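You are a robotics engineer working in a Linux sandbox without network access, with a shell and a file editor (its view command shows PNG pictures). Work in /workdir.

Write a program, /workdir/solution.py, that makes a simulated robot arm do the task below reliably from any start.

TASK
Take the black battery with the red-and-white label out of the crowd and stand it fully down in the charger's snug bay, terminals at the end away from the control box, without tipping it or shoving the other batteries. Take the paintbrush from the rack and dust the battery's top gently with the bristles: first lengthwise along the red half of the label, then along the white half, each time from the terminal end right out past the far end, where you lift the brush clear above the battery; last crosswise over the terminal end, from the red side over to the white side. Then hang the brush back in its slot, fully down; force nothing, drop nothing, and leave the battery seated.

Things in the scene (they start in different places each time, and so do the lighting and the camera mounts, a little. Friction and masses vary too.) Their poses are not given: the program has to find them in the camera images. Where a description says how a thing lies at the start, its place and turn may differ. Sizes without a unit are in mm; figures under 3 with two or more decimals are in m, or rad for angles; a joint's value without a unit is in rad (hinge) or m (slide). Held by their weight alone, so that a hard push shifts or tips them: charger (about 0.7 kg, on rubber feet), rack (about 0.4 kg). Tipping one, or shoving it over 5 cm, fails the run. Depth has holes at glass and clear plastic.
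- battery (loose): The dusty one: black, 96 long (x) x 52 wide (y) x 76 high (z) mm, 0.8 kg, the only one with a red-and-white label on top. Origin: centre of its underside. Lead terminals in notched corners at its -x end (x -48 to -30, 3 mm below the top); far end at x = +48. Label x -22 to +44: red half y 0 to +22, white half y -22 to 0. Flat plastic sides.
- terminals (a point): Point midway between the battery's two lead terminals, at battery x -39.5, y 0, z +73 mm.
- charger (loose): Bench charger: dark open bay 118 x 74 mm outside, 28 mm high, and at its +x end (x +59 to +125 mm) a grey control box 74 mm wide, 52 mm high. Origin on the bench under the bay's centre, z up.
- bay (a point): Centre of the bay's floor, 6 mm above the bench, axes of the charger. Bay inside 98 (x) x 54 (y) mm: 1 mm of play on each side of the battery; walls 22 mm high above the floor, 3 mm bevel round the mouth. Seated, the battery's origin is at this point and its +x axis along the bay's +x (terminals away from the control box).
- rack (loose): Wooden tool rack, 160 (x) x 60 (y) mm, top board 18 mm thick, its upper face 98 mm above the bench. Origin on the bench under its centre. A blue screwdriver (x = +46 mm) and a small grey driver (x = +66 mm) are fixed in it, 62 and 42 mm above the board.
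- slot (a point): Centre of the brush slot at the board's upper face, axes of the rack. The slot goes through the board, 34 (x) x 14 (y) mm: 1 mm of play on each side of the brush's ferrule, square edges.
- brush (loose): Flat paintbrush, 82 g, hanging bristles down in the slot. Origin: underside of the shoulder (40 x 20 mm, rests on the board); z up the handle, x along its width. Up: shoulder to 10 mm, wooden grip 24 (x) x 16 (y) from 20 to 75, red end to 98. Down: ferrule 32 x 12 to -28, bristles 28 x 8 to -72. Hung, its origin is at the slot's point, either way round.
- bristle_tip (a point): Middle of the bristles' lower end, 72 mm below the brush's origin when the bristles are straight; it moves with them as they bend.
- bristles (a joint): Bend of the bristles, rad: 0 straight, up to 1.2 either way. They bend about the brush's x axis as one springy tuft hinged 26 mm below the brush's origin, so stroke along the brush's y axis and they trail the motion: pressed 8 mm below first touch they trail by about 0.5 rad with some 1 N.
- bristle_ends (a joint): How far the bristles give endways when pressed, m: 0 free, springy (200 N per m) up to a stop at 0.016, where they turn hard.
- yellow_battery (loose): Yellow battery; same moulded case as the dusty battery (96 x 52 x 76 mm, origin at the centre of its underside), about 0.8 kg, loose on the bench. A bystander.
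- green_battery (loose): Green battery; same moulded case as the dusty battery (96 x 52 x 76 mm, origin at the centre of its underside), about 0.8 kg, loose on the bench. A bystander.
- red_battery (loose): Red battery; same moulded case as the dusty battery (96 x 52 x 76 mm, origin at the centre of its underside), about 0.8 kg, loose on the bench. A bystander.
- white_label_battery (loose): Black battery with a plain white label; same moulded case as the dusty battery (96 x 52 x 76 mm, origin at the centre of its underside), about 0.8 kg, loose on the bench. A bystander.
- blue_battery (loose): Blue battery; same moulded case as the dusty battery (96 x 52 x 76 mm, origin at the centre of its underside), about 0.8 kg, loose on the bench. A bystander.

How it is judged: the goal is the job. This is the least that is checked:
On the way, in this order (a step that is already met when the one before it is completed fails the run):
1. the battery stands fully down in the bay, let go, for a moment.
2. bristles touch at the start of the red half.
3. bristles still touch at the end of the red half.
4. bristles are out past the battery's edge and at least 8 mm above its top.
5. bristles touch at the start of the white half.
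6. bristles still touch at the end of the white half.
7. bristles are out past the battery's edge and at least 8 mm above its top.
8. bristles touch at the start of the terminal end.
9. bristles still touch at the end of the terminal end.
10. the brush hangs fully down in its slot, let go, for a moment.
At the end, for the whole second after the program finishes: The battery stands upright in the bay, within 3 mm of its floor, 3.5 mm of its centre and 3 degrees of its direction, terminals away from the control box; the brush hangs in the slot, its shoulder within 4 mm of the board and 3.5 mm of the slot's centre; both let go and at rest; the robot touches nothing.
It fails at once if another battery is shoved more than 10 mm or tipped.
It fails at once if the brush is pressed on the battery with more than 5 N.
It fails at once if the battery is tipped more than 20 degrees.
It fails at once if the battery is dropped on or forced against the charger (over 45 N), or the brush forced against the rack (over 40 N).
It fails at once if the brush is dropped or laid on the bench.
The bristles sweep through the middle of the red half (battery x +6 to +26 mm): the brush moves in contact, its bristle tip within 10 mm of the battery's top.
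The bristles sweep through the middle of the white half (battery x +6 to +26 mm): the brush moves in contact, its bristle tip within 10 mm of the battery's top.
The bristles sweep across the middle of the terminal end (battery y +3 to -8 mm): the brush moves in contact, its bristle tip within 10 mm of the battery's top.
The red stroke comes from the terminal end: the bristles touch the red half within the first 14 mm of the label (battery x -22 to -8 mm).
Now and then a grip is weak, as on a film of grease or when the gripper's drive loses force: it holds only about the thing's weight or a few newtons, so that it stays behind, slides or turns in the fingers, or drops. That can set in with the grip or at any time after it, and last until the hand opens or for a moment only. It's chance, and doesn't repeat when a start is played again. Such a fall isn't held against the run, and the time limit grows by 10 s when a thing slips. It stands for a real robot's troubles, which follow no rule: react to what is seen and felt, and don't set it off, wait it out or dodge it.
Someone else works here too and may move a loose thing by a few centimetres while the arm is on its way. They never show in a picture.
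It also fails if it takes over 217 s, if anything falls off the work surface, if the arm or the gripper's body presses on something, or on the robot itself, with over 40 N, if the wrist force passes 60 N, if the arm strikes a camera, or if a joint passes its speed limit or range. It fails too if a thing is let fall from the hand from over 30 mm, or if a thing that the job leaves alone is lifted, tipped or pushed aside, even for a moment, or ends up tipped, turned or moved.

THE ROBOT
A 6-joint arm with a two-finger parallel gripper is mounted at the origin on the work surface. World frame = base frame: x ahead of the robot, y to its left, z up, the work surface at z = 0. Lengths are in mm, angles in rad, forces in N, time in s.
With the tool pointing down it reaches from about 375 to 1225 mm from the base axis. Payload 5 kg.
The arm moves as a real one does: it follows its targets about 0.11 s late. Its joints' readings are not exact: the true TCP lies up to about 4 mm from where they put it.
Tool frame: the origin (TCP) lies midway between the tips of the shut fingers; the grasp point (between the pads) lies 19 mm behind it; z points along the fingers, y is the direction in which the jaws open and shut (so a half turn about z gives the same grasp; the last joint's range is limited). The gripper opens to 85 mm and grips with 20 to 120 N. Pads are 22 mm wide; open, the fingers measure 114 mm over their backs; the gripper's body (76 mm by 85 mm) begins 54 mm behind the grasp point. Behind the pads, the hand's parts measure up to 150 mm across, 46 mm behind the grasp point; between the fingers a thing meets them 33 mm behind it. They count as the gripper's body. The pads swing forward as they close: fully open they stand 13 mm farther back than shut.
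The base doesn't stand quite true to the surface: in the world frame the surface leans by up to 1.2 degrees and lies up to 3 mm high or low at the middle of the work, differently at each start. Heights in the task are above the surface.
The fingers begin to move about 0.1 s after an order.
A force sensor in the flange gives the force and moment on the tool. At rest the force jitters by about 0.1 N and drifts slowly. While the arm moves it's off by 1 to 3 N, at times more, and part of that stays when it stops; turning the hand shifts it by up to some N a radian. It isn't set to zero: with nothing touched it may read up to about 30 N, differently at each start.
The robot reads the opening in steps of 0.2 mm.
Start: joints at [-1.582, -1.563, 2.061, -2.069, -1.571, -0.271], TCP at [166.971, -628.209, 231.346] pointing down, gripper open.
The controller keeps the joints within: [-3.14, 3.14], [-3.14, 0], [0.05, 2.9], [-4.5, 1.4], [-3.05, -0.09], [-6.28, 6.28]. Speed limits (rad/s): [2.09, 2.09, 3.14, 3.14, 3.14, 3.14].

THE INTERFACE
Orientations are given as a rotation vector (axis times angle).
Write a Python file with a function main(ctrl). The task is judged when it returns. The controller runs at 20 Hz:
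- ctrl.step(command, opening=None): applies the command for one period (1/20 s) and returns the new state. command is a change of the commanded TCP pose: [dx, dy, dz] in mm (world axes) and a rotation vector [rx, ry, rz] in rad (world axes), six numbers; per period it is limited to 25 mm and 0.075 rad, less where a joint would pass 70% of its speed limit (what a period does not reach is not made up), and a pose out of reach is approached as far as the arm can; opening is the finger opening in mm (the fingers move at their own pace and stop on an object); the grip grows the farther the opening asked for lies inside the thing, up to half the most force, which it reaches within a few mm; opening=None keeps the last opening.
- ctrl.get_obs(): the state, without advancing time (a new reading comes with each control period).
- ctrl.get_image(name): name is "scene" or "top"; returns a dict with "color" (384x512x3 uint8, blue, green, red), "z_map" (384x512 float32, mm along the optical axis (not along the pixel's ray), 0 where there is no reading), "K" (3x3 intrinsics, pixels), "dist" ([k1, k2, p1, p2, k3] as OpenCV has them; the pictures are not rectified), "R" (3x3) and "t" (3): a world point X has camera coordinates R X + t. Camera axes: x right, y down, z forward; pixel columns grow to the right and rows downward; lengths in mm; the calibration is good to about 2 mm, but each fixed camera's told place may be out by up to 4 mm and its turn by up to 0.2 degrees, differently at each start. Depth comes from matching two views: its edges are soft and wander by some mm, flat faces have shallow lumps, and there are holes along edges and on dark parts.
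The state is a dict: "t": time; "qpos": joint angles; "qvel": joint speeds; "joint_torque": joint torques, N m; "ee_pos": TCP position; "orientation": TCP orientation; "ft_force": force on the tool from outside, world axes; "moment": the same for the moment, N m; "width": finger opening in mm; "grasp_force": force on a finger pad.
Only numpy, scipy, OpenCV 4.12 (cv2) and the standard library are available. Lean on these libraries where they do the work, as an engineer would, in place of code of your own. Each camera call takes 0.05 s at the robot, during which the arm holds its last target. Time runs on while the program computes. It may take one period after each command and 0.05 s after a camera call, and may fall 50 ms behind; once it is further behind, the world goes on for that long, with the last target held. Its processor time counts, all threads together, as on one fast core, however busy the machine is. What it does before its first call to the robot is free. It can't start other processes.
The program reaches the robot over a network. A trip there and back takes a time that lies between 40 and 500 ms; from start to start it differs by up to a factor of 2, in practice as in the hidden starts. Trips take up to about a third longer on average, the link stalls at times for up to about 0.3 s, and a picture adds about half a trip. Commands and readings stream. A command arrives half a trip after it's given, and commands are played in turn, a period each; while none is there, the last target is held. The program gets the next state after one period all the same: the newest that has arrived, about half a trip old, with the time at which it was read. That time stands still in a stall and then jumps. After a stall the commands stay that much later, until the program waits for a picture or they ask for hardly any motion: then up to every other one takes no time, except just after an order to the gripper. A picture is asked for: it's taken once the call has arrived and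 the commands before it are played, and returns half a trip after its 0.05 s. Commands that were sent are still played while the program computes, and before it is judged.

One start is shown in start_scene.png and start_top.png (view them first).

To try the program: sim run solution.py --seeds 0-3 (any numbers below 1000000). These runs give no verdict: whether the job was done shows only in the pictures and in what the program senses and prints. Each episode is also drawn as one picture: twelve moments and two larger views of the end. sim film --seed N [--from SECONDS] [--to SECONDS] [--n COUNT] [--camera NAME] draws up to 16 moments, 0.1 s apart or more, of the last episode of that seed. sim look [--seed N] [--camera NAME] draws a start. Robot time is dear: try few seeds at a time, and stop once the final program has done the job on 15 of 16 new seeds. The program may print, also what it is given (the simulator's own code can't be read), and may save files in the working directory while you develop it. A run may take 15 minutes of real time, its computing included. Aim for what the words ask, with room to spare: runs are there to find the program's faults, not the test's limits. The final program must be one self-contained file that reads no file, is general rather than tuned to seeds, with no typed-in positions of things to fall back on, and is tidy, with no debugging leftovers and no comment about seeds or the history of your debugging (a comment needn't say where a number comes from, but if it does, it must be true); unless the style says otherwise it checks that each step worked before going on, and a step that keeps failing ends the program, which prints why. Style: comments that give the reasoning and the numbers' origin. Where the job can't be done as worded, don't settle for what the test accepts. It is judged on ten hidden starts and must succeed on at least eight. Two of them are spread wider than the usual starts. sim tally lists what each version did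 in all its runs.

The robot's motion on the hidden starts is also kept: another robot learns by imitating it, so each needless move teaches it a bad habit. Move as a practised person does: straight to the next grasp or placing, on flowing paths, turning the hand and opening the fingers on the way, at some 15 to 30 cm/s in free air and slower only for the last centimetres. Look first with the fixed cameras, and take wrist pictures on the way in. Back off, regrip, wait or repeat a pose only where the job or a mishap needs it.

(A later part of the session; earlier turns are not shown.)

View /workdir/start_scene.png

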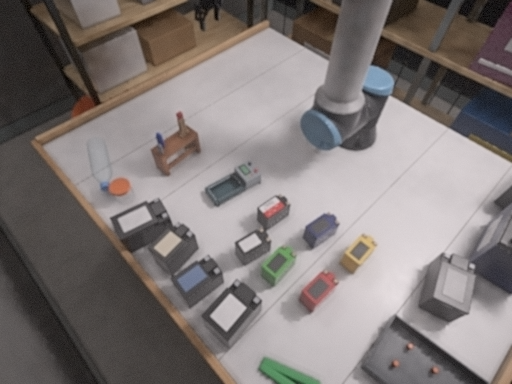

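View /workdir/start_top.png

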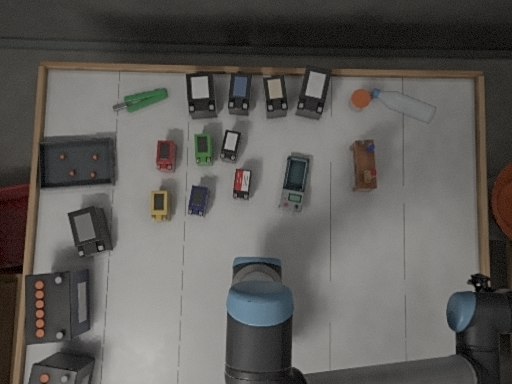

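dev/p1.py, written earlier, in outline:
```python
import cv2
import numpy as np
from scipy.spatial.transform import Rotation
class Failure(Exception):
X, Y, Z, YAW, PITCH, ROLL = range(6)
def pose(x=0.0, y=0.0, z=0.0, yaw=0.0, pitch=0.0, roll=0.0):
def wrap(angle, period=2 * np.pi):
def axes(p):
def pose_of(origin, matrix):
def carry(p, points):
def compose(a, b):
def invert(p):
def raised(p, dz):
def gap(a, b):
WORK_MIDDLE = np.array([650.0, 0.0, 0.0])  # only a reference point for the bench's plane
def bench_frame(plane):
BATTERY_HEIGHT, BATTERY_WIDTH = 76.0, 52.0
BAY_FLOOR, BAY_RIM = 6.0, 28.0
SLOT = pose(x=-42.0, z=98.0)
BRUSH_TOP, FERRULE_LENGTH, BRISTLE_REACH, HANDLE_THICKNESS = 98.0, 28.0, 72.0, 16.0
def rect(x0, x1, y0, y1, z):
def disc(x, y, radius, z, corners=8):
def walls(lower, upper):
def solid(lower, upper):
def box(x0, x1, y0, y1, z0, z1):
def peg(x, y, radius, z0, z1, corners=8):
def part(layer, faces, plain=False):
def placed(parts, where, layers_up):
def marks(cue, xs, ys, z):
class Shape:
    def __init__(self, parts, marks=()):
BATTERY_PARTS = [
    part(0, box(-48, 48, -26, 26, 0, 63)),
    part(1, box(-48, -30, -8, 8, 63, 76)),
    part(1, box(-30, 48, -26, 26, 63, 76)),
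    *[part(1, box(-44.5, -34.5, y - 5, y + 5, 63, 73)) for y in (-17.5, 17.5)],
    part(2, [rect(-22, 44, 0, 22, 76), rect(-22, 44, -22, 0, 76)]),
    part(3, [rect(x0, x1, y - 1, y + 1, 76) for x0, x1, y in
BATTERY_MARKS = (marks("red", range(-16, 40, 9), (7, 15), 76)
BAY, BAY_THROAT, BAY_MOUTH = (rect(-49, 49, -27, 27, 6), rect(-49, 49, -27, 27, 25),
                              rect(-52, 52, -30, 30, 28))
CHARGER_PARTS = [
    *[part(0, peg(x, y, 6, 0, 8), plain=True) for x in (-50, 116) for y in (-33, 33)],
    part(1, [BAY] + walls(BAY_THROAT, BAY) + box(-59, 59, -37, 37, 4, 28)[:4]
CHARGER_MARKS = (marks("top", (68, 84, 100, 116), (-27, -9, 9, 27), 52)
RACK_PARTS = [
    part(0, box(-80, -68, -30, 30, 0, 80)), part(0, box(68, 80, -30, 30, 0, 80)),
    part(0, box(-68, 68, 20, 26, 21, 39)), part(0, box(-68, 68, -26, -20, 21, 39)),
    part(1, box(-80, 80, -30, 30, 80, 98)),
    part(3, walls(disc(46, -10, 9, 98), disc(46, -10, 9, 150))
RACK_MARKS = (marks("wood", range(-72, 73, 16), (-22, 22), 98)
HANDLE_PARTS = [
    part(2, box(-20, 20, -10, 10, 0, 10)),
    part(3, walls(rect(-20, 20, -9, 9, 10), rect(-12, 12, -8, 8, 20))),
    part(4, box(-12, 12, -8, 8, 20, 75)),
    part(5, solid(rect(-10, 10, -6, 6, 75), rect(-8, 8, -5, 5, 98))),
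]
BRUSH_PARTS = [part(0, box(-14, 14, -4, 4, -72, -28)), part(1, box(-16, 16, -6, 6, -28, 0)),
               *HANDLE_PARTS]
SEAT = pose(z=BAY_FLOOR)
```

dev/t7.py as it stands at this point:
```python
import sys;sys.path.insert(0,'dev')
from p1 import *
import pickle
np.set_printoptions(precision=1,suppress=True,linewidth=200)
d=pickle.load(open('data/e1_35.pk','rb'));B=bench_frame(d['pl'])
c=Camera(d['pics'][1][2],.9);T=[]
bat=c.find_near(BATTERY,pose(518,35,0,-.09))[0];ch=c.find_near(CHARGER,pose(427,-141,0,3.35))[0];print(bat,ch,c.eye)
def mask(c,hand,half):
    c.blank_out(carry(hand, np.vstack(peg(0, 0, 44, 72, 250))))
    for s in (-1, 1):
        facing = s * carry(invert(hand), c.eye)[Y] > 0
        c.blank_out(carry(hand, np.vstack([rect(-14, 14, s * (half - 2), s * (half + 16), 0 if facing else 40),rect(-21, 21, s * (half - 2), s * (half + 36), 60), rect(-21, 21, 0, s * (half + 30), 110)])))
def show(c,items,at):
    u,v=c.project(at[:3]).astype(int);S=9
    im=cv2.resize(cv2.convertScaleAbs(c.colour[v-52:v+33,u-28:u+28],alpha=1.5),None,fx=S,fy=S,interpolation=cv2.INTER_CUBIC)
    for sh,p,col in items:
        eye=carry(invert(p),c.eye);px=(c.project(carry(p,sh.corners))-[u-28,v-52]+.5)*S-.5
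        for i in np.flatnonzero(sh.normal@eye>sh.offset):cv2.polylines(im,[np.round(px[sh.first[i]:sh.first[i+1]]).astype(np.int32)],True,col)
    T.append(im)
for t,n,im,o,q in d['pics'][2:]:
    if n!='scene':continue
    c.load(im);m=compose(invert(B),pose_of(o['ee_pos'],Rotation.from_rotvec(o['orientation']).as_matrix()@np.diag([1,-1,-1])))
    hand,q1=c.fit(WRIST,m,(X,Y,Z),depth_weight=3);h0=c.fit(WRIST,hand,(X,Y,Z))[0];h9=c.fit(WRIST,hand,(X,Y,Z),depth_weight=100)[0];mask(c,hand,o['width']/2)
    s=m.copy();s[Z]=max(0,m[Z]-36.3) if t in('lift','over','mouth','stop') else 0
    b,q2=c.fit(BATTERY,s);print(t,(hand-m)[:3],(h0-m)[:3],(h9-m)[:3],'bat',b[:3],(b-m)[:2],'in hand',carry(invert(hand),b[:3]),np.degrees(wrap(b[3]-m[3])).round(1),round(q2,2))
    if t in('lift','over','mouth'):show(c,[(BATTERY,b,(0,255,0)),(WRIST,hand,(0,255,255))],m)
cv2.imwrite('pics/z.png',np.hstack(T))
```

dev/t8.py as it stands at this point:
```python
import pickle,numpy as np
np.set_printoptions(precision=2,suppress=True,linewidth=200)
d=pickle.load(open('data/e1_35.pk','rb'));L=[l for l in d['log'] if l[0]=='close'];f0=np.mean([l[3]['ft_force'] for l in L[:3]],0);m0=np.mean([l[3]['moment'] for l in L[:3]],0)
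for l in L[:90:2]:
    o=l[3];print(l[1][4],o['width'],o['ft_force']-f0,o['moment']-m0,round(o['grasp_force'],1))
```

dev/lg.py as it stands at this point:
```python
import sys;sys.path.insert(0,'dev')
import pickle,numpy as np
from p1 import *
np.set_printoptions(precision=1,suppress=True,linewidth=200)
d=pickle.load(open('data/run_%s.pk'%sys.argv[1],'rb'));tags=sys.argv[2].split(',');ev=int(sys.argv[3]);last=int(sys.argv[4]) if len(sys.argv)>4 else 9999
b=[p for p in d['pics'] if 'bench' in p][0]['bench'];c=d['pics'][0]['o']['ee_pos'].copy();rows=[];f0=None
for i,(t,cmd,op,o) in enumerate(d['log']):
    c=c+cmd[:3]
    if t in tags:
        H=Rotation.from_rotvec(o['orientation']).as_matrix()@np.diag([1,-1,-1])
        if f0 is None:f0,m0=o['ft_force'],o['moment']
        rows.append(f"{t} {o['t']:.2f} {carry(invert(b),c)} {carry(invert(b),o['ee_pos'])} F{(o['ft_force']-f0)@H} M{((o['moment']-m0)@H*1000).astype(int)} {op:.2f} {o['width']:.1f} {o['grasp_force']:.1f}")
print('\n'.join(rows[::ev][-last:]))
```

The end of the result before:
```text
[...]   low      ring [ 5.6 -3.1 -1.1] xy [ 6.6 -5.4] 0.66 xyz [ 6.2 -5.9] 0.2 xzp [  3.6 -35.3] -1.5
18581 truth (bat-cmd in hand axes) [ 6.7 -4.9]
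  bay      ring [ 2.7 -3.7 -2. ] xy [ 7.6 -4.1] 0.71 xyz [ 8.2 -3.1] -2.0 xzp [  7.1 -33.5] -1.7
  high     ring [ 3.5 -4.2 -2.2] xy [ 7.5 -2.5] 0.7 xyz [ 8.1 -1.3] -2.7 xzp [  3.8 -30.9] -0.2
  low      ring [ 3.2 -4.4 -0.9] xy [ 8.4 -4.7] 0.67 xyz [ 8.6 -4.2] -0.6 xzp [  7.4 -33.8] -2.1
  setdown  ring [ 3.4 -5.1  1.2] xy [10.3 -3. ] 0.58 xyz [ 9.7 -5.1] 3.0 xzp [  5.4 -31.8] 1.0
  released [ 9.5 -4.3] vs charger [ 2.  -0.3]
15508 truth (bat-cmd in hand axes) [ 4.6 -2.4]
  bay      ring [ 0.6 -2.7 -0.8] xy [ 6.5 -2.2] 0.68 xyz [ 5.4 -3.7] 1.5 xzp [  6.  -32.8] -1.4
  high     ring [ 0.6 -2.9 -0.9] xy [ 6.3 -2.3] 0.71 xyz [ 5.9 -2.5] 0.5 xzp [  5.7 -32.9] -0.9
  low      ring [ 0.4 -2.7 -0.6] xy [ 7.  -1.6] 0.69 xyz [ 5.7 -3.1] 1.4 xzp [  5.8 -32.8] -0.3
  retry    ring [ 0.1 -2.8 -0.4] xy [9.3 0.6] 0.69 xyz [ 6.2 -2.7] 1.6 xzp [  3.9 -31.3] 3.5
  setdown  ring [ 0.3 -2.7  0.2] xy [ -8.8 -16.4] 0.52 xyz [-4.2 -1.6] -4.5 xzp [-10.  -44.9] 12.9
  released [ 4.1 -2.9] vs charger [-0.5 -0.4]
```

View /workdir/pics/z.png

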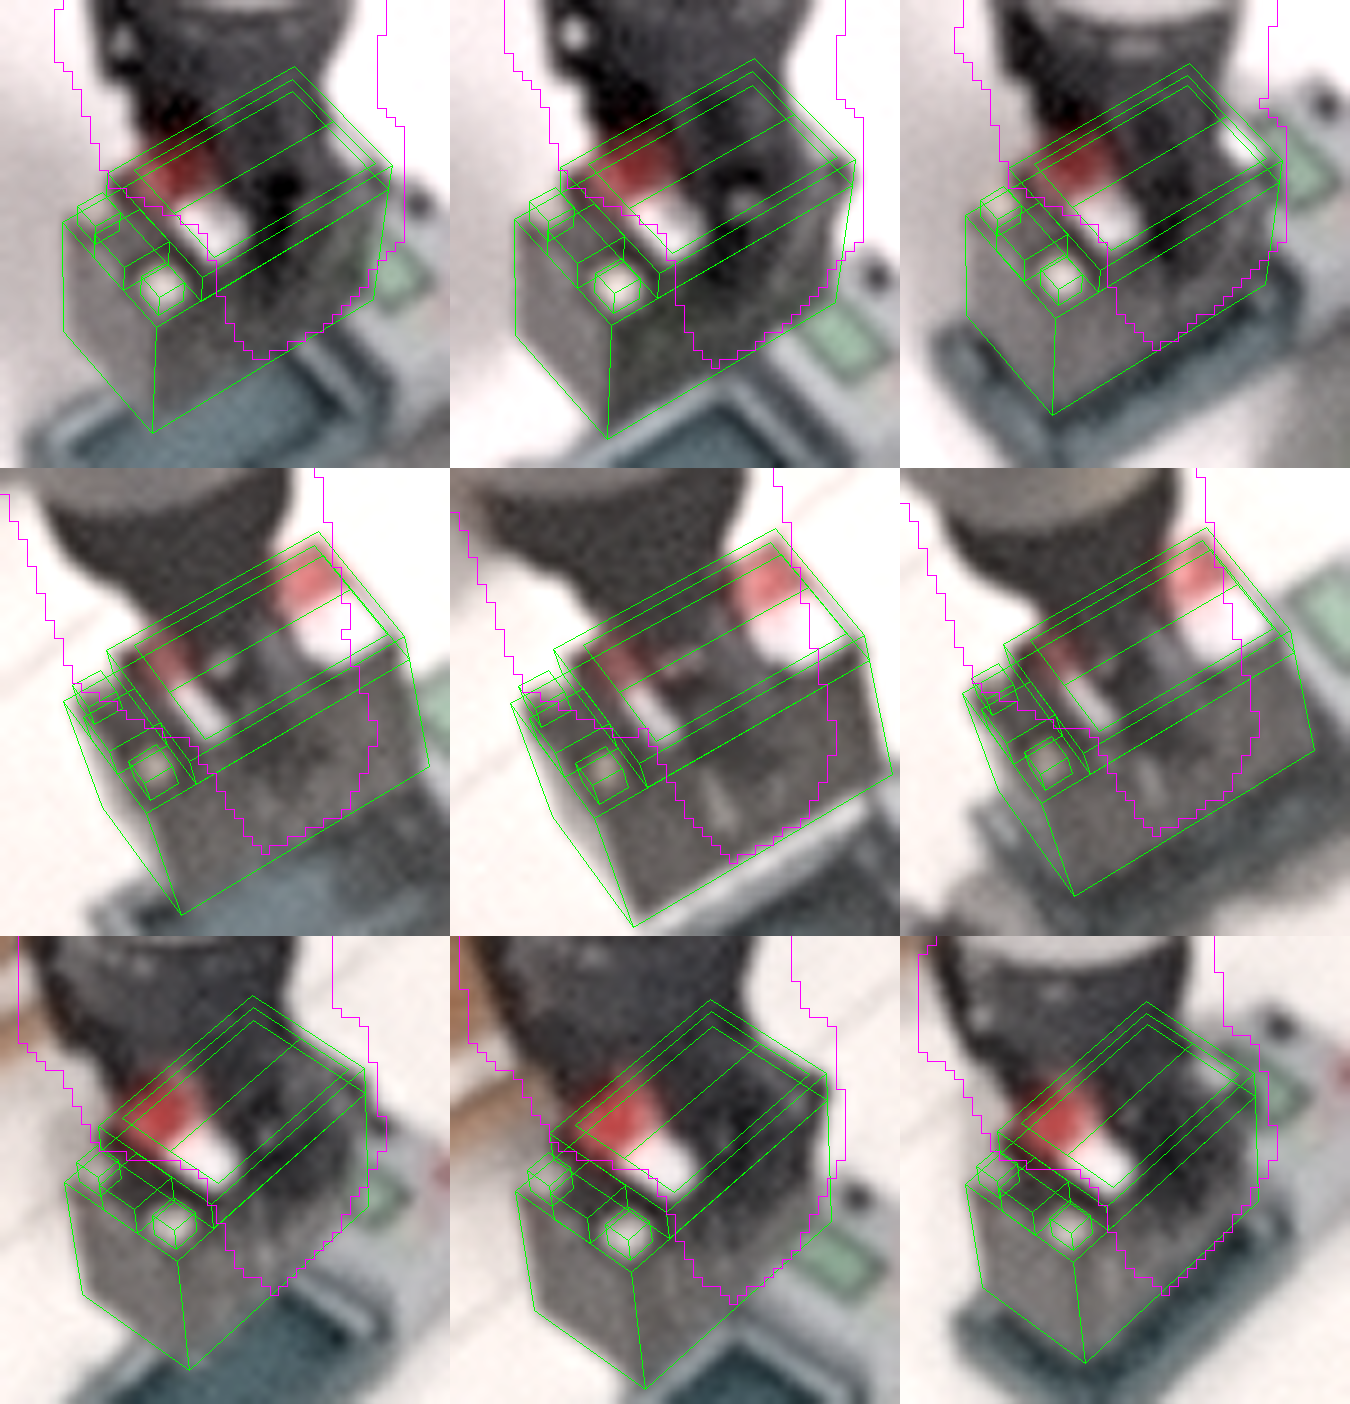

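```bash
cd /workdir; python3 - <<'E'
s=open('dev/t11.py').read()
s=s.replace("T=[]\n","""T=[]
def mask(c,hand,half):
    c.blank_out(carry(hand, np.vstack(peg(0, 0, 40, 125, 250))))
    c.blank_out(carry(hand, np.vstack(box(-22,22,-40,40,60,90)+peg(0,0,38,120,130))))
    for s in (-1, 1):
        facing = s * carry(invert(hand), c.eye)[Y] > 0
        c.blank_out(carry(hand, np.vstack([rect(-12, 12, s * (half - 1), s * (half + 12), 3 if facing else 40),rect(-15, 15, s * (half - 3), s * (half + 30), 55), rect(-17, 17, 0, s * (half + 30), 100)])))
""",1)
open('dev/t11.py','w').write(s)
E
python3 dev/t11.py
```

View /workdir/pics/z.png

```text
38350 truth (bat-cmd in hand axes) [ 7.1 -4.7]
  bay      ring [ 5.  -3.6 -0.6] xy [ 6.3 -5.2] 0.68 xyz [ 7.  -4.2] -1.6 xzp [  4.2 -36.9] -1.8
  high     ring [ 5.2 -3.8 -0.4] xy [ 7.6 -4.2] 0.68 xyz [ 7.9 -3.5] -1.3 xzp [  3.6 -36.5] -1.7
  low      ring [ 5.6 -3.1 -1.1] xy [ 6.6 -5. ] 0.66 xyz [ 6.2 -5.6] 0.5 xzp [  3.5 -35.8] -1.4
18581 truth (bat-cmd in hand axes) [ 6.7 -4.9]
  bay      ring [ 2.7 -3.7 -2. ] xy [ 7.8 -4.5] 0.71 xyz [ 8.3 -3.4] -2.1 xzp [  7.3 -34. ] -1.7
  high     ring [ 3.5 -4.2 -2.2] xy [ 7.5 -3.5] 0.67 xyz [ 8.2 -2.1] -2.7 xzp [  4.6 -32.3] -0.5
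  low      ring [ 3.2 -4.4 -0.9] xy [ 8.4 -4.7] 0.69 xyz [ 8.6 -4.2] -1.0 xzp [  7.6 -34.1] -2.2
  setdown  ring [ 3.4 -5.1  1.2] xy [10.3 -2.8] 0.62 xyz [ 9.6 -5. ] 3.3 xzp [  6.2 -32. ] -0.1
  released [ 9.5 -4.3] vs charger [ 2.  -0.3]
15508 truth (bat-cmd in hand axes) [ 4.6 -2.4]
  bay      ring [ 0.6 -2.7 -0.8] xy [ 6.2 -2.3] 0.67 xyz [ 5.3 -3.3] 1.2 xzp [  6.  -32.7] -1.7
  high     ring [ 0.6 -2.9 -0.9] xy [ 6.2 -2.2] 0.69 xyz [ 6.  -2.3] 0.1 xzp [  6.  -32.6] -1.7
  low      ring [ 0.4 -2.7 -0.6] xy [ 5.9 -2.3] 0.7 xyz [ 5.3 -3. ] 0.3 xzp [  6.4 -33. ] -1.6
  retry    ring [ 0.1 -2.8 -0.4] xy [ 7.4 -1.3] 0.67 xyz [ 6.3 -2.6] 1.5 xzp [  4.9 -33.1] 1.5
  setdown  ring [ 0.3 -2.7  0.2] xy [ 5.1 -2.5] 0.58 xyz [ 4.9 -2.9] 1.2 xzp [-13.5 -42.1] 17.2
  released [ 4.1 -2.9] vs charger [-0.5 -0.4]
```

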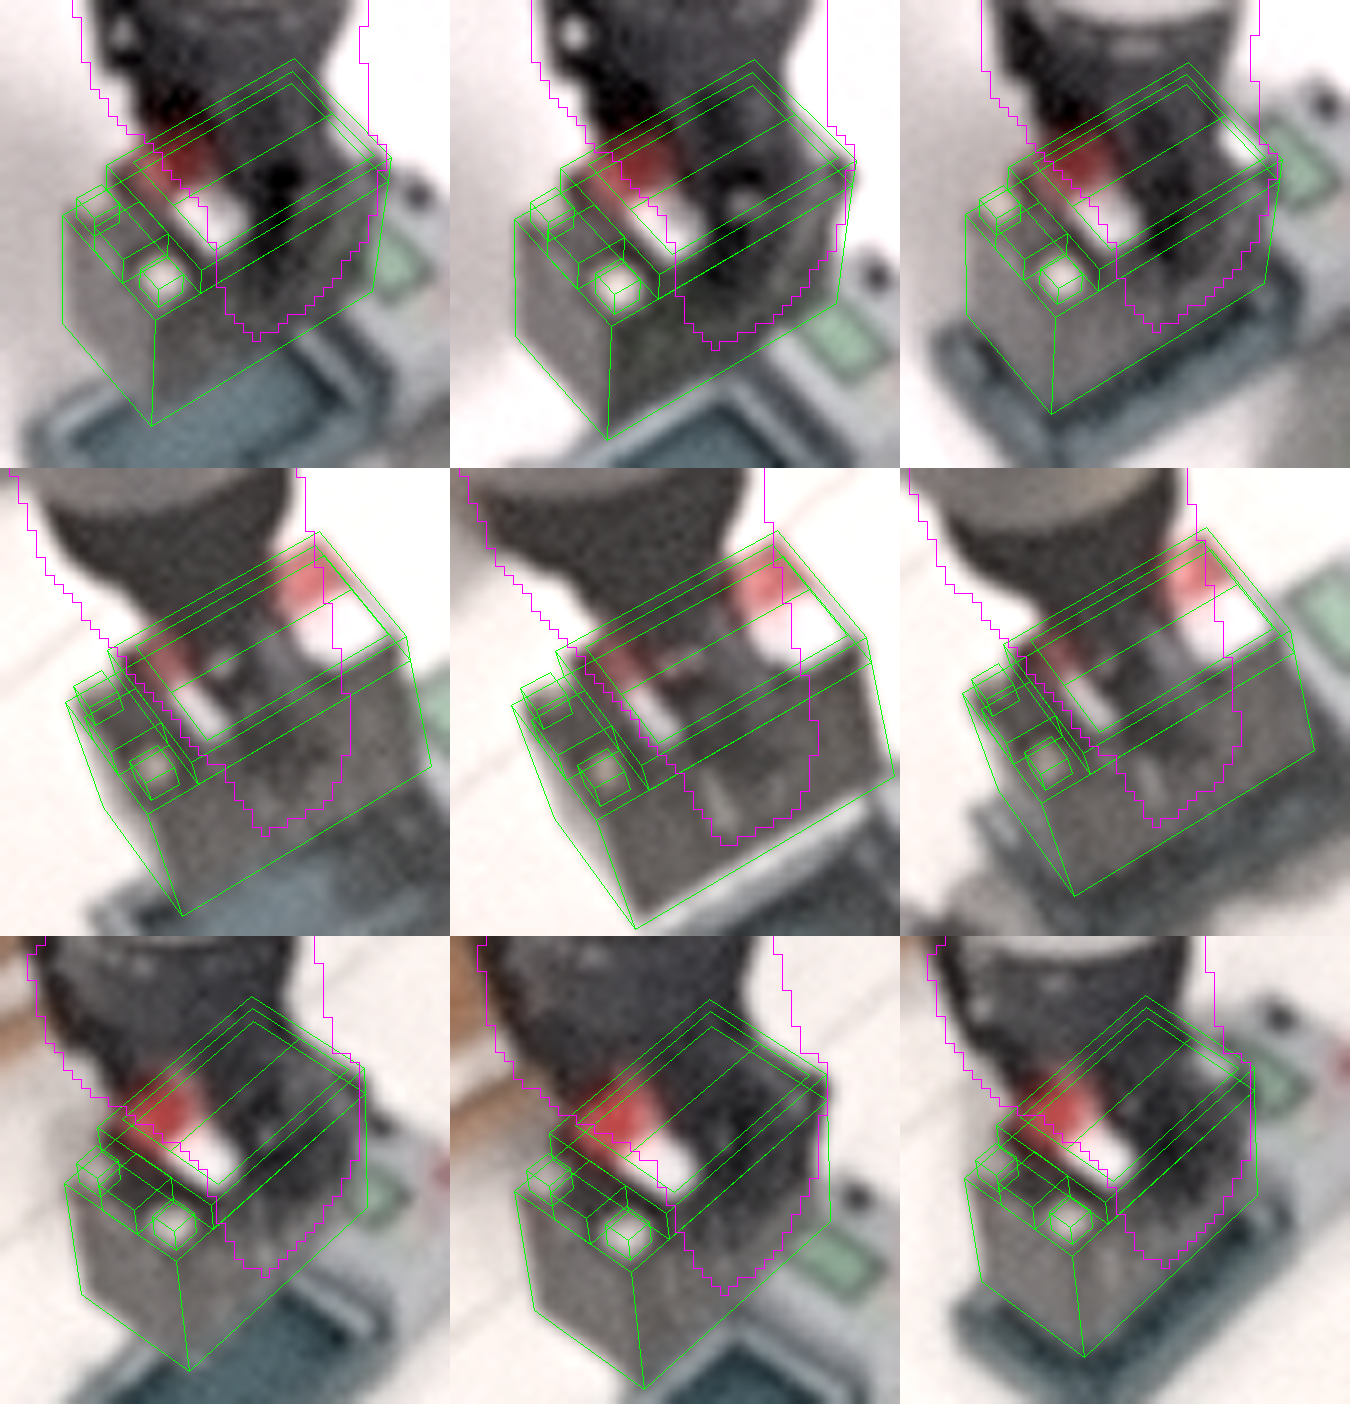

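```bash
cd /workdir; cat > dev/t12.py <<'E'
import sys;sys.path.insert(0,'dev')
from p1 import *
import pickle,copy,glob
np.set_printoptions(precision=1,suppress=True,linewidth=220)
exec('def mask'+open('dev/t11.py').read().split('T=[]\ndef mask')[1].split('for k,cen')[0])
D=[pickle.load(open(f,'rb')) for f in sorted(glob.glob('data/cap*'))];O=pickle.load(open('data/opt0.pk','rb'))[1]
print('static',np.array([np.degrees(Camera(d['scene'][0],.9).fit(BATTERY,O[2*i+1],(X,Y,PITCH))[0][4]) for i,d in enumerate(D)]))
d=pickle.load(open('data/e1_35.pk','rb'));B=bench_frame(d['pl']);c=Camera(d['pics'][1][2],.9)
for t,n,im,o,q in d['pics'][2:]:
    if n!='scene' or t in('hover','low','open'):continue
    c.load(im);m=pose(*q[:4]);hand=c.fit(WRIST,m,(X,Y,Z),depth_weight=5)[0];mask(c,hand,26)
    b=c.fit(BATTERY,pose(3,0,-37),(X,Z,PITCH),hand,5)[0];b2=c.fit(BATTERY,pose(3,0,-37),(X,Y,Z),hand,5)[0];print(t,(hand-m)[:3],b[:3],np.degrees(b[4]).round(1),b2[:3],np.degrees(compose(invert(m),compose(invert(B),pose_of(o['ee_pos'],Rotation.from_rotvec(o['orientation']).as_matrix()@np.diag([1,-1,-1]))))[3:]*10))
for k in ('38350','18581','15508'):
    d=pickle.load(open('data/run_%s.pk'%k,'rb'));c=Camera(d['pics'][1]['im'],.9)
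    p=d['pics'][2];c.load(p['im']);hand=c.fit(WRIST,p['target'],(X,Y,Z),depth_weight=5)[0];n=d['pics'][3]
    print(k,'ring e',(p['target']-hand-n['shift'])[:3]@axes(hand), 'z',(hand-p['target'])[2].round(1))
    for p in d['pics']:
        if p['tag'] in('brush','slot'):
            c.load(p['im']);b=c.find_near(BATTERY,compose(p['charger'],SEAT))[0];ch=c.fit(Shape(CHARGER_PARTS+placed(BATTERY_PARTS,SEAT,6)),p['charger'])[0]
            print('  seated',np.degrees(c.fit(BATTERY,b,(X,Y,PITCH))[0][4]).round(1),carry(invert(p['charger']),b[:3]),carry(invert(p['charger']),ch[:3]))
E
python3 dev/t12.py; python3 dev/lg.py 18581 stroke 2
```

```text
static [-0.3 -0.1  0.1 -0.3 -0.8 -0.5 -0.4  0.5  0.1 -1.  -0.3 -0.3]
held [-0.1  1.8  1.7] [  1.9   0.  -41.1] -0.4 [  2.5   1.5 -38.5] [-0.  -0.5 -0.2]
lift [-1.9  1.7 -0.9] [  1.6   0.  -36.5] 0.9 [  2.1   0.1 -36.2] [0.  0.8 0.1]
over [-1.1  2.9 -1.6] [  8.1   0.  -36.4] -1.8 [  5.4  -1.5 -35.2] [ 0.  -0.5 -0.6]
mouth [-1.   3.5 -0.5] [  4.6   0.  -38.5] 0.5 [  4.   -1.7 -35.8] [ 0.  -0.5 -0.6]
stop [-0.3  4.1  0.9] [  2.5   0.  -39.3] 2.3 [  4.1  -1.3 -36.4] [ 0.2  0.  -0.2]
38350 ring e [1.5 1.7 2.5] z 0.3
18581 ring e [2.8 0.4 3.7] z 1.0
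  seated -0.3 [ 2.  -0.3  6. ] [ 1.8 -0.4  0. ]
  seated -0.2 [ 2.  -0.3  6. ] [ 1.8 -0.4  0. ]
15508 ring e [2.4 1.5 3.8] z 0.5
  seated -0.7 [-0.5 -0.4  6. ] [-1.4 -0.9  0. ]
  seated -1.0 [-0.5 -0.3  6. ] [-1.4 -0.9  0. ]
stroke 40.70 [ 684.8 -112.5  225.8] [ 684.7 -112.5  226.2] F[0. 0. 0.] M[0 0 0] 10.00 14.9 59.5
stroke 40.78 [ 684.7 -112.6  220.4] [ 684.7 -112.5  226.2] F[0.2 0.1 0.1] M[ 4 -5  0] 10.00 14.9 59.5
stroke 40.89 [ 683.5 -112.4  211.7] [ 684.7 -112.5  226. ] F[ 0.1 -0.2 -0.1] M[ -3 -10   3] 10.00 14.9 59.5
stroke 41.00 [ 679.9 -111.6  206.5] [ 684.8 -112.6  223.5] F[-0.3 -0.1  1. ] M[ 9 15 -7] 10.00 14.9 59.5
stroke 41.10 [ 675.6 -110.7  202.4] [ 684.3 -112.6  216.8] F[-0.5 -0.  -0.7] M[50  1 -4] 10.00 14.9 59.5
stroke 41.18 [ 670.7 -109.7  199.1] [ 682.4 -112.2  210.7] F[-0.2  0.4 -0.4] M[ 52 -11  -7] 10.00 14.9 59.5
stroke 41.30 [ 663.8 -108.2  198. ] [ 678.1 -111.2  204.9] F[-0.6  0.6  0. ] M[57  4 -3] 10.00 14.9 59.5
stroke 41.39 [ 656.  -106.5  198. ] [ 674.1 -110.4  201.3] F[0.2 1.2 0.5] M[155  17   0] 10.00 14.9 59.6
stroke 41.50 [ 648.1 -104.8  198. ] [ 667.9 -109.1  198.8] F[-0.5  1.4  0.7] M[184   0 -10] 10.00 14.9 59.7
stroke 41.58 [ 640.3 -103.1  198. ] [ 662.  -107.8  198.2] F[-0.3  0.5  1. ] M[153 -10  -8] 10.00 14.9 59.7
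stroke 41.70 [ 632.5 -101.4  198. ] [ 653.  -105.9  198.1] F[-0.6  0.3  0.7] M[149  -8  -1] 10.00 14.9 59.7
stroke 41.79 [624.7 -99.8 198. ] [ 645.9 -104.3  198.1] F[-0.5  0.6  0.5] M[161 -29  -8] 10.00 14.9 59.7
stroke 41.90 [616.9 -98.1 198. ] [ 637.4 -102.5  198.1] F[0.  1.  2.1] M[142  -8  -3] 10.00 14.9 59.7
stroke 42.00 [609.  -96.4 198. ] [ 629.6 -100.8  198.1] F[-0.4  0.5  2. ] M[138  -5  -5] 10.00 14.9 59.7
stroke 42.09 [601.2 -94.7 198. ] [622.4 -99.3 198.1] F[0.2 1.1 0.7] M[137   6  -9] 10.00 14.9 59.7
stroke 42.20 [593.4 -93.  198. ] [613.9 -97.5 198.1] F[0.6 1.2 1.5] M[157  -1 -19] 10.00 14.9 59.7
stroke 42.30 [585.6 -91.3 198. ] [606.1 -95.8 198.1] F[-0.   0.8  1.4] M[168 -19  -6] 10.00 14.9 59.7
stroke 42.38 [578.3 -89.8 199.8] [599.6 -94.4 198.1] F[-0.5 -0.4  1.1] M[137 -15   0] 10.00 14.9 59.7
stroke 42.50 [572.5 -88.5 207.1] [590.5 -92.4 198.1] F[-0.6 -0.1 -0. ] M[-18   0 -13] 10.00 14.9 59.5
stroke 42.60 [567.4 -87.4 216.7] [582.7 -90.7 198.7] F[ 1.   0.2 -1.3] M[  5 -29  -2] 10.00 14.9 59.5
stroke 42.70 [563.2 -86.5 224.9] [575.9 -89.2 202.7] F[-0.9  0.7 -0.6] M[-18  20  -6] 10.00 14.9 59.5
stroke 42.80 [561.6 -86.2 227.9] [570.5 -88.1 210.8] F[ 0.4  0.6 -0.9] M[ 0 -3 -7] 10.00 14.9 59.5
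```

```bash
cd /workdir; sim film --seed 4 --from 41.3 --to 42.8 --n 4 --camera scene; python3 dev/lg.py 15508 stroke 2;
```

```text
picture: /workdir/pics/part_0_4.png
stroke 50.21 [ 538.1 -137.3  225.5] [ 538.1 -137.3  225.8] F[0. 0. 0.] M[0 0 0] 10.00 15.5 29.8
stroke 50.32 [ 537.7 -137.7  220. ] [ 538.1 -137.3  225.8] F[-0.1 -0.1  0. ] M[3 7 3] 10.00 15.5 29.8
stroke 50.42 [ 536.  -138.4  211.2] [ 538.1 -137.3  225.7] F[-0.1 -0.2  0.4] M[6 0 0] 10.00 15.5 29.8
stroke 50.52 [ 532.3 -138.7  205.9] [ 538.  -137.6  223.3] F[ 0.4 -0.1  1. ] M[-21 -10  -1] 10.00 15.5 29.8
stroke 50.61 [ 527.9 -138.9  201.8] [ 537.3 -138.   217.7] F[ 0.4 -0.2  0.4] M[-41  11  -4] 10.00 15.5 29.8
stroke 50.72 [ 522.9 -139.1  198.4] [ 535.3 -138.4  210.6] F[-0.   0.1 -0.3] M[-48   6  -1] 10.00 15.5 29.8
stroke 50.83 [ 515.9 -139.4  197.2] [ 531.5 -138.7  205.3] F[-0.1 -0.6 -0.4] M[-37   6  -7] 10.00 15.5 29.8
stroke 50.92 [ 507.9 -139.7  197.2] [ 527.2 -138.9  201.3] F[ 0.5 -0.6  0.7] M[-102  -37  -12] 10.00 15.5 29.8
stroke 51.02 [ 500.  -140.   197.2] [ 521.7 -139.1  198.5] F[ 1.  -1.4  1.2] M[-201  -67   -9] 10.00 15.5 29.8
stroke 51.12 [ 492.  -140.3  197.2] [ 514.7 -139.4  197.4] F[ 0.3 -0.4  2.2] M[-159   16   -5] 10.00 15.5 29.8
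stroke 51.23 [ 484.  -140.7  197.2] [ 506.9 -139.8  197.3] F[ 0.  -0.7  0.6] M[-149   18   -6] 10.00 15.5 29.8
stroke 51.33 [ 476.  -141.   197.2] [ 499.  -140.1  197.3] F[ 0.4 -0.4  1.3] M[-146    3   -4] 10.00 15.5 29.8
stroke 51.42 [ 468.  -141.3  197.2] [ 491.6 -140.4  197.3] F[ 0.  -0.7  1.6] M[-143   14   -1] 10.00 15.5 29.8
stroke 51.52 [ 460.  -141.6  197.2] [ 483.  -140.8  197.3] F[ 0.5 -1.   1.1] M[-140   15   -6] 10.00 15.5 29.8
stroke 51.61 [ 452.  -142.   197.2] [ 476.3 -141.   197.3] F[ 0.3 -0.3  0.8] M[-143   30   -6] 10.00 15.5 29.8
stroke 51.72 [ 444.  -142.3  197.2] [ 467.7 -141.4  197.3] F[ 0.3 -1.5  1.8] M[-145   22  -16] 10.00 15.5 29.8
stroke 51.83 [ 436.  -142.6  197.2] [ 459.  -141.7  197.3] F[ 0.3 -0.5  1.4] M[-142   17    0] 10.00 15.5 29.8
stroke 51.91 [ 428.5 -142.9  198.8] [ 452.3 -142.   197.3] F[-0.3 -1.1  1.6] M[-149   20   -6] 10.00 15.5 29.8
stroke 52.02 [ 422.5 -143.2  205.8] [ 443.7 -142.4  197.3] F[ 0.3 -0.2  1.8] M[-148   17   -6] 10.00 15.5 29.8
stroke 52.12 [ 417.3 -143.4  215.4] [ 435.6 -142.6  197.4] F[ 0.5  0.4 -0.8] M[36  0 -7] 10.00 15.5 29.4
stroke 52.22 [ 412.9 -143.5  223.8] [ 428.3 -142.8  199.8] F[-0.4 -0.3 -1.1] M[33  2 -7] 10.00 15.5 29.4
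stroke 52.33 [ 411.2 -143.6  227. ] [ 421.8 -143.1  207.3] F[ 0.8 -0.1 -0.5] M[16  7 -5] 10.00 15.5 29.4
```

View /workdir/pics/part_0_4.png

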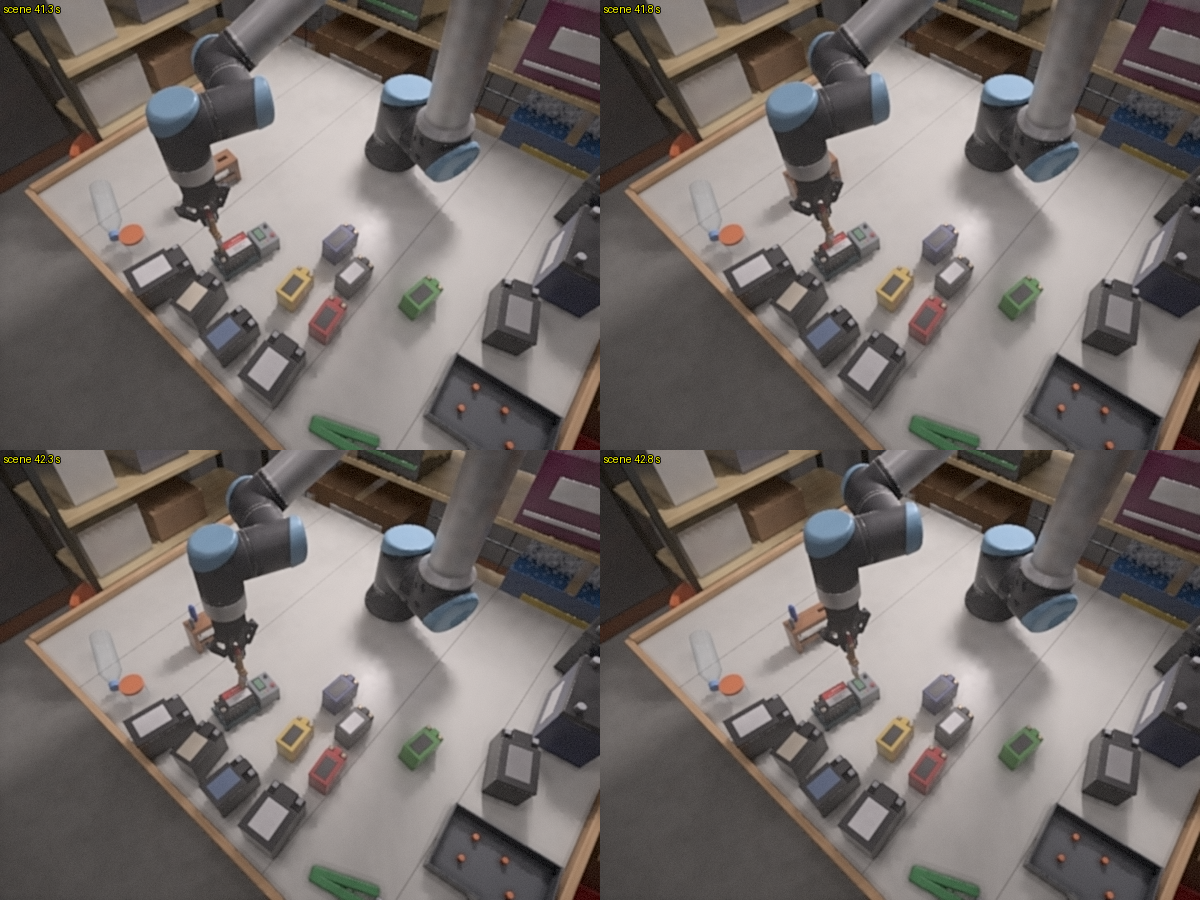

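```bash
cd /workdir; cat > dev/t13.py <<'E'
import sys;sys.path.insert(0,'dev')
from p1 import *
import pickle,copy,glob
np.set_printoptions(precision=1,suppress=True,linewidth=220)
exec('def mask'+open('dev/t11.py').read().split('T=[]\ndef mask')[1].split('for k,cen')[0])
D=[pickle.load(open(f,'rb')) for f in sorted(glob.glob('data/cap*'))];O=pickle.load(open('data/opt0.pk','rb'))[1]
for i,d in enumerate(D):
    g=[]
    for j,n in enumerate(('top','scene')):
        L=carry(invert(O[2*i+j]),Camera(d[n][0],.9).cloud(55,100));L=L[(abs(L[:,0])<20)&(abs(L[:,1])>35)];g.append(np.sort(abs(L[:,1]))[2]-26)
    print(np.array(g),end='')
print();T=[]
for k in ('6566','18581','15508'):
    d=pickle.load(open('data/run_%s.pk'%k,'rb'));c=Camera(d['pics'][1]['im'],.9);r0=c.find_near(RACK_WITH_BRUSH,d['pics'][2]['rack'])[0]
    for p in d['pics']:
        if p['tag'] in('brush','dust','slot','end'):
            c.load(p['im']);hand=c.fit(WRIST,p['target'],(X,Y,Z),depth_weight=5)[0];mask(c,hand,8 if p['tag'] in('dust','slot') else 20)
            c.blank_out(carry(hand,np.vstack(box(-12,12,-20,20,0,60))))
            r=c.find_near(EMPTY_RACK if p['tag'] in('dust','slot') else RACK_WITH_BRUSH,r0);e=compose(invert(compose(r0,SLOT)),compose(r[0],SLOT))
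            print(k,p['tag'],'ring',(hand-p['target'])[:3],'slot',e[:2],np.degrees(e[3]).round(1),np.round(r[1:],2),end=' ')
            if p['tag']=='brush':print('e',((p['target']-hand-d['pics'][-3]['shift'])[:3]@axes(hand)),end='')
            if p['tag'] in('dust','slot'):
                for free in((X,Z,PITCH),(X,Y),(X,Y,Z)):
                    b,q=c.fit(BRUSH,pose(z=-52),free,hand,5);print('|',carry(b,[0,0,-28])+[0,0,80],np.degrees(b[4]).round(1),round(q,2),end='')
                b=compose(hand,b);w=c.draw(BRUSH,b)[0];S=12;u,v=w[1].start,w[0].start
                im=cv2.resize(cv2.convertScaleAbs(c.colour[v:v+64,u:u+40],alpha=1.3),None,fx=S,fy=S,interpolation=cv2.INTER_CUBIC)
                eye=carry(invert(b),c.eye);px=(c.project(carry(b,BRUSH.corners))-[u,v]+.5)*S-.5
                for i in np.flatnonzero(BRUSH.normal@eye>BRUSH.offset):cv2.polylines(im,[np.round(px[BRUSH.first[i]:BRUSH.first[i+1]]).astype(np.int32)],True,(0,255,0))
                T.append(im)
            print()
cv2.imwrite('pics/z.png',np.vstack([np.hstack(T[::2]),np.hstack(T[1::2])]))
E
python3 dev/t13.py
```

View /workdir/pics/z.png

```text
[167.2 166.3][49.4 52. ][68.2 69.4][37.6 40.4][34.3 33.3][102.   97.3][59.8 52.4][124.1 120.3][37.4 36.2][89.2 85.6][122.8 122.2][54.4 56.9]
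6566 brush ring [-0.6  2.3 -1.7] slot [0.2 0.2] -0.1 [0.7 0.9] e [-1.4 -0.7  1. ]
6566 dust ring [-1.3  1.2 -1.9] slot [-0.  -0.6] 0.4 [0.7 0.9] | [1.3 0.  2. ] 3.8 0.69| [0.6 0.8 0. ] 0.0 0.64| [ 1.6 -0.6  3.5] 0.0 0.64
6566 slot ring [-0.1  2.6 -1.4] slot [ 0.2 -0.8] 0.6 [0.7 0.9] | [ 0.   0.  -1.6] 1.9 0.65| [-0.  -1.5  0. ] 0.0 0.64| [ 0.2 -1.1 -0.8] 0.0 0.64
6566 end ring [-0.6  2.2 -1.8] slot [0.3 0.3] -0.1 [0.7 0.8] 
18581 brush ring [ 0.4  5.  -1.5] slot [-0.2 -0.6] 0.4 [0.7 0.8] e [-0.7 -0.9  1.2]
18581 dust ring [-2.5  4.8 -1.6] slot [0.4 0.3] -0.3 [0.8 0.4] | [-0.9  0.  -6. ] 7.2 0.78| [-1.2  1.2  0. ] 0.0 0.76| [-0.2  0.9 -2.1] 0.0 0.76
18581 slot ring [ 0.7  5.5 -0.9] slot [-0.5 -0.4] 0.5 [0.7 0.7] | [-0.8  0.  -1.6] -3.1 0.71| [-2.4 -1.1  0. ] 0.0 0.66| [-0.6  0.8 -4.2] 0.0 0.66
18581 end ring [ 0.5  4.8 -1.5] slot [-0.2 -0.9] 0.5 [0.7 0.8] 
15508 brush ring [ 0.3  1.5 -0.8] slot [-0.1 -0.3] 0.1 [0.7 0.8] e [-0.8 -0.8  0.9]
15508 dust ring [-1.2  1.7 -0.9] slot [ 7.7 26.6] -18.7 [0.5 0.4] | [-1.   0.   1.7] -0.5 0.72| [-2.  1.  0.] 0.0 0.72| [-1.8  0.8  0.5] 0.0 0.72
15508 slot ring [ 0.1  1.7 -0.8] slot [-0.  -1.5] 0.5 [0.7 0.9] | [-1.2  0.   2.9] 0.9 0.76| [0.1 2.2 0. ] 0.0 0.76| [-0.6  0.8  2. ] 0.0 0.76
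15508 end ring [-0.   1.5 -0.9] slot [ 0.  -1.2] 0.5 [0.7 0.8]
```

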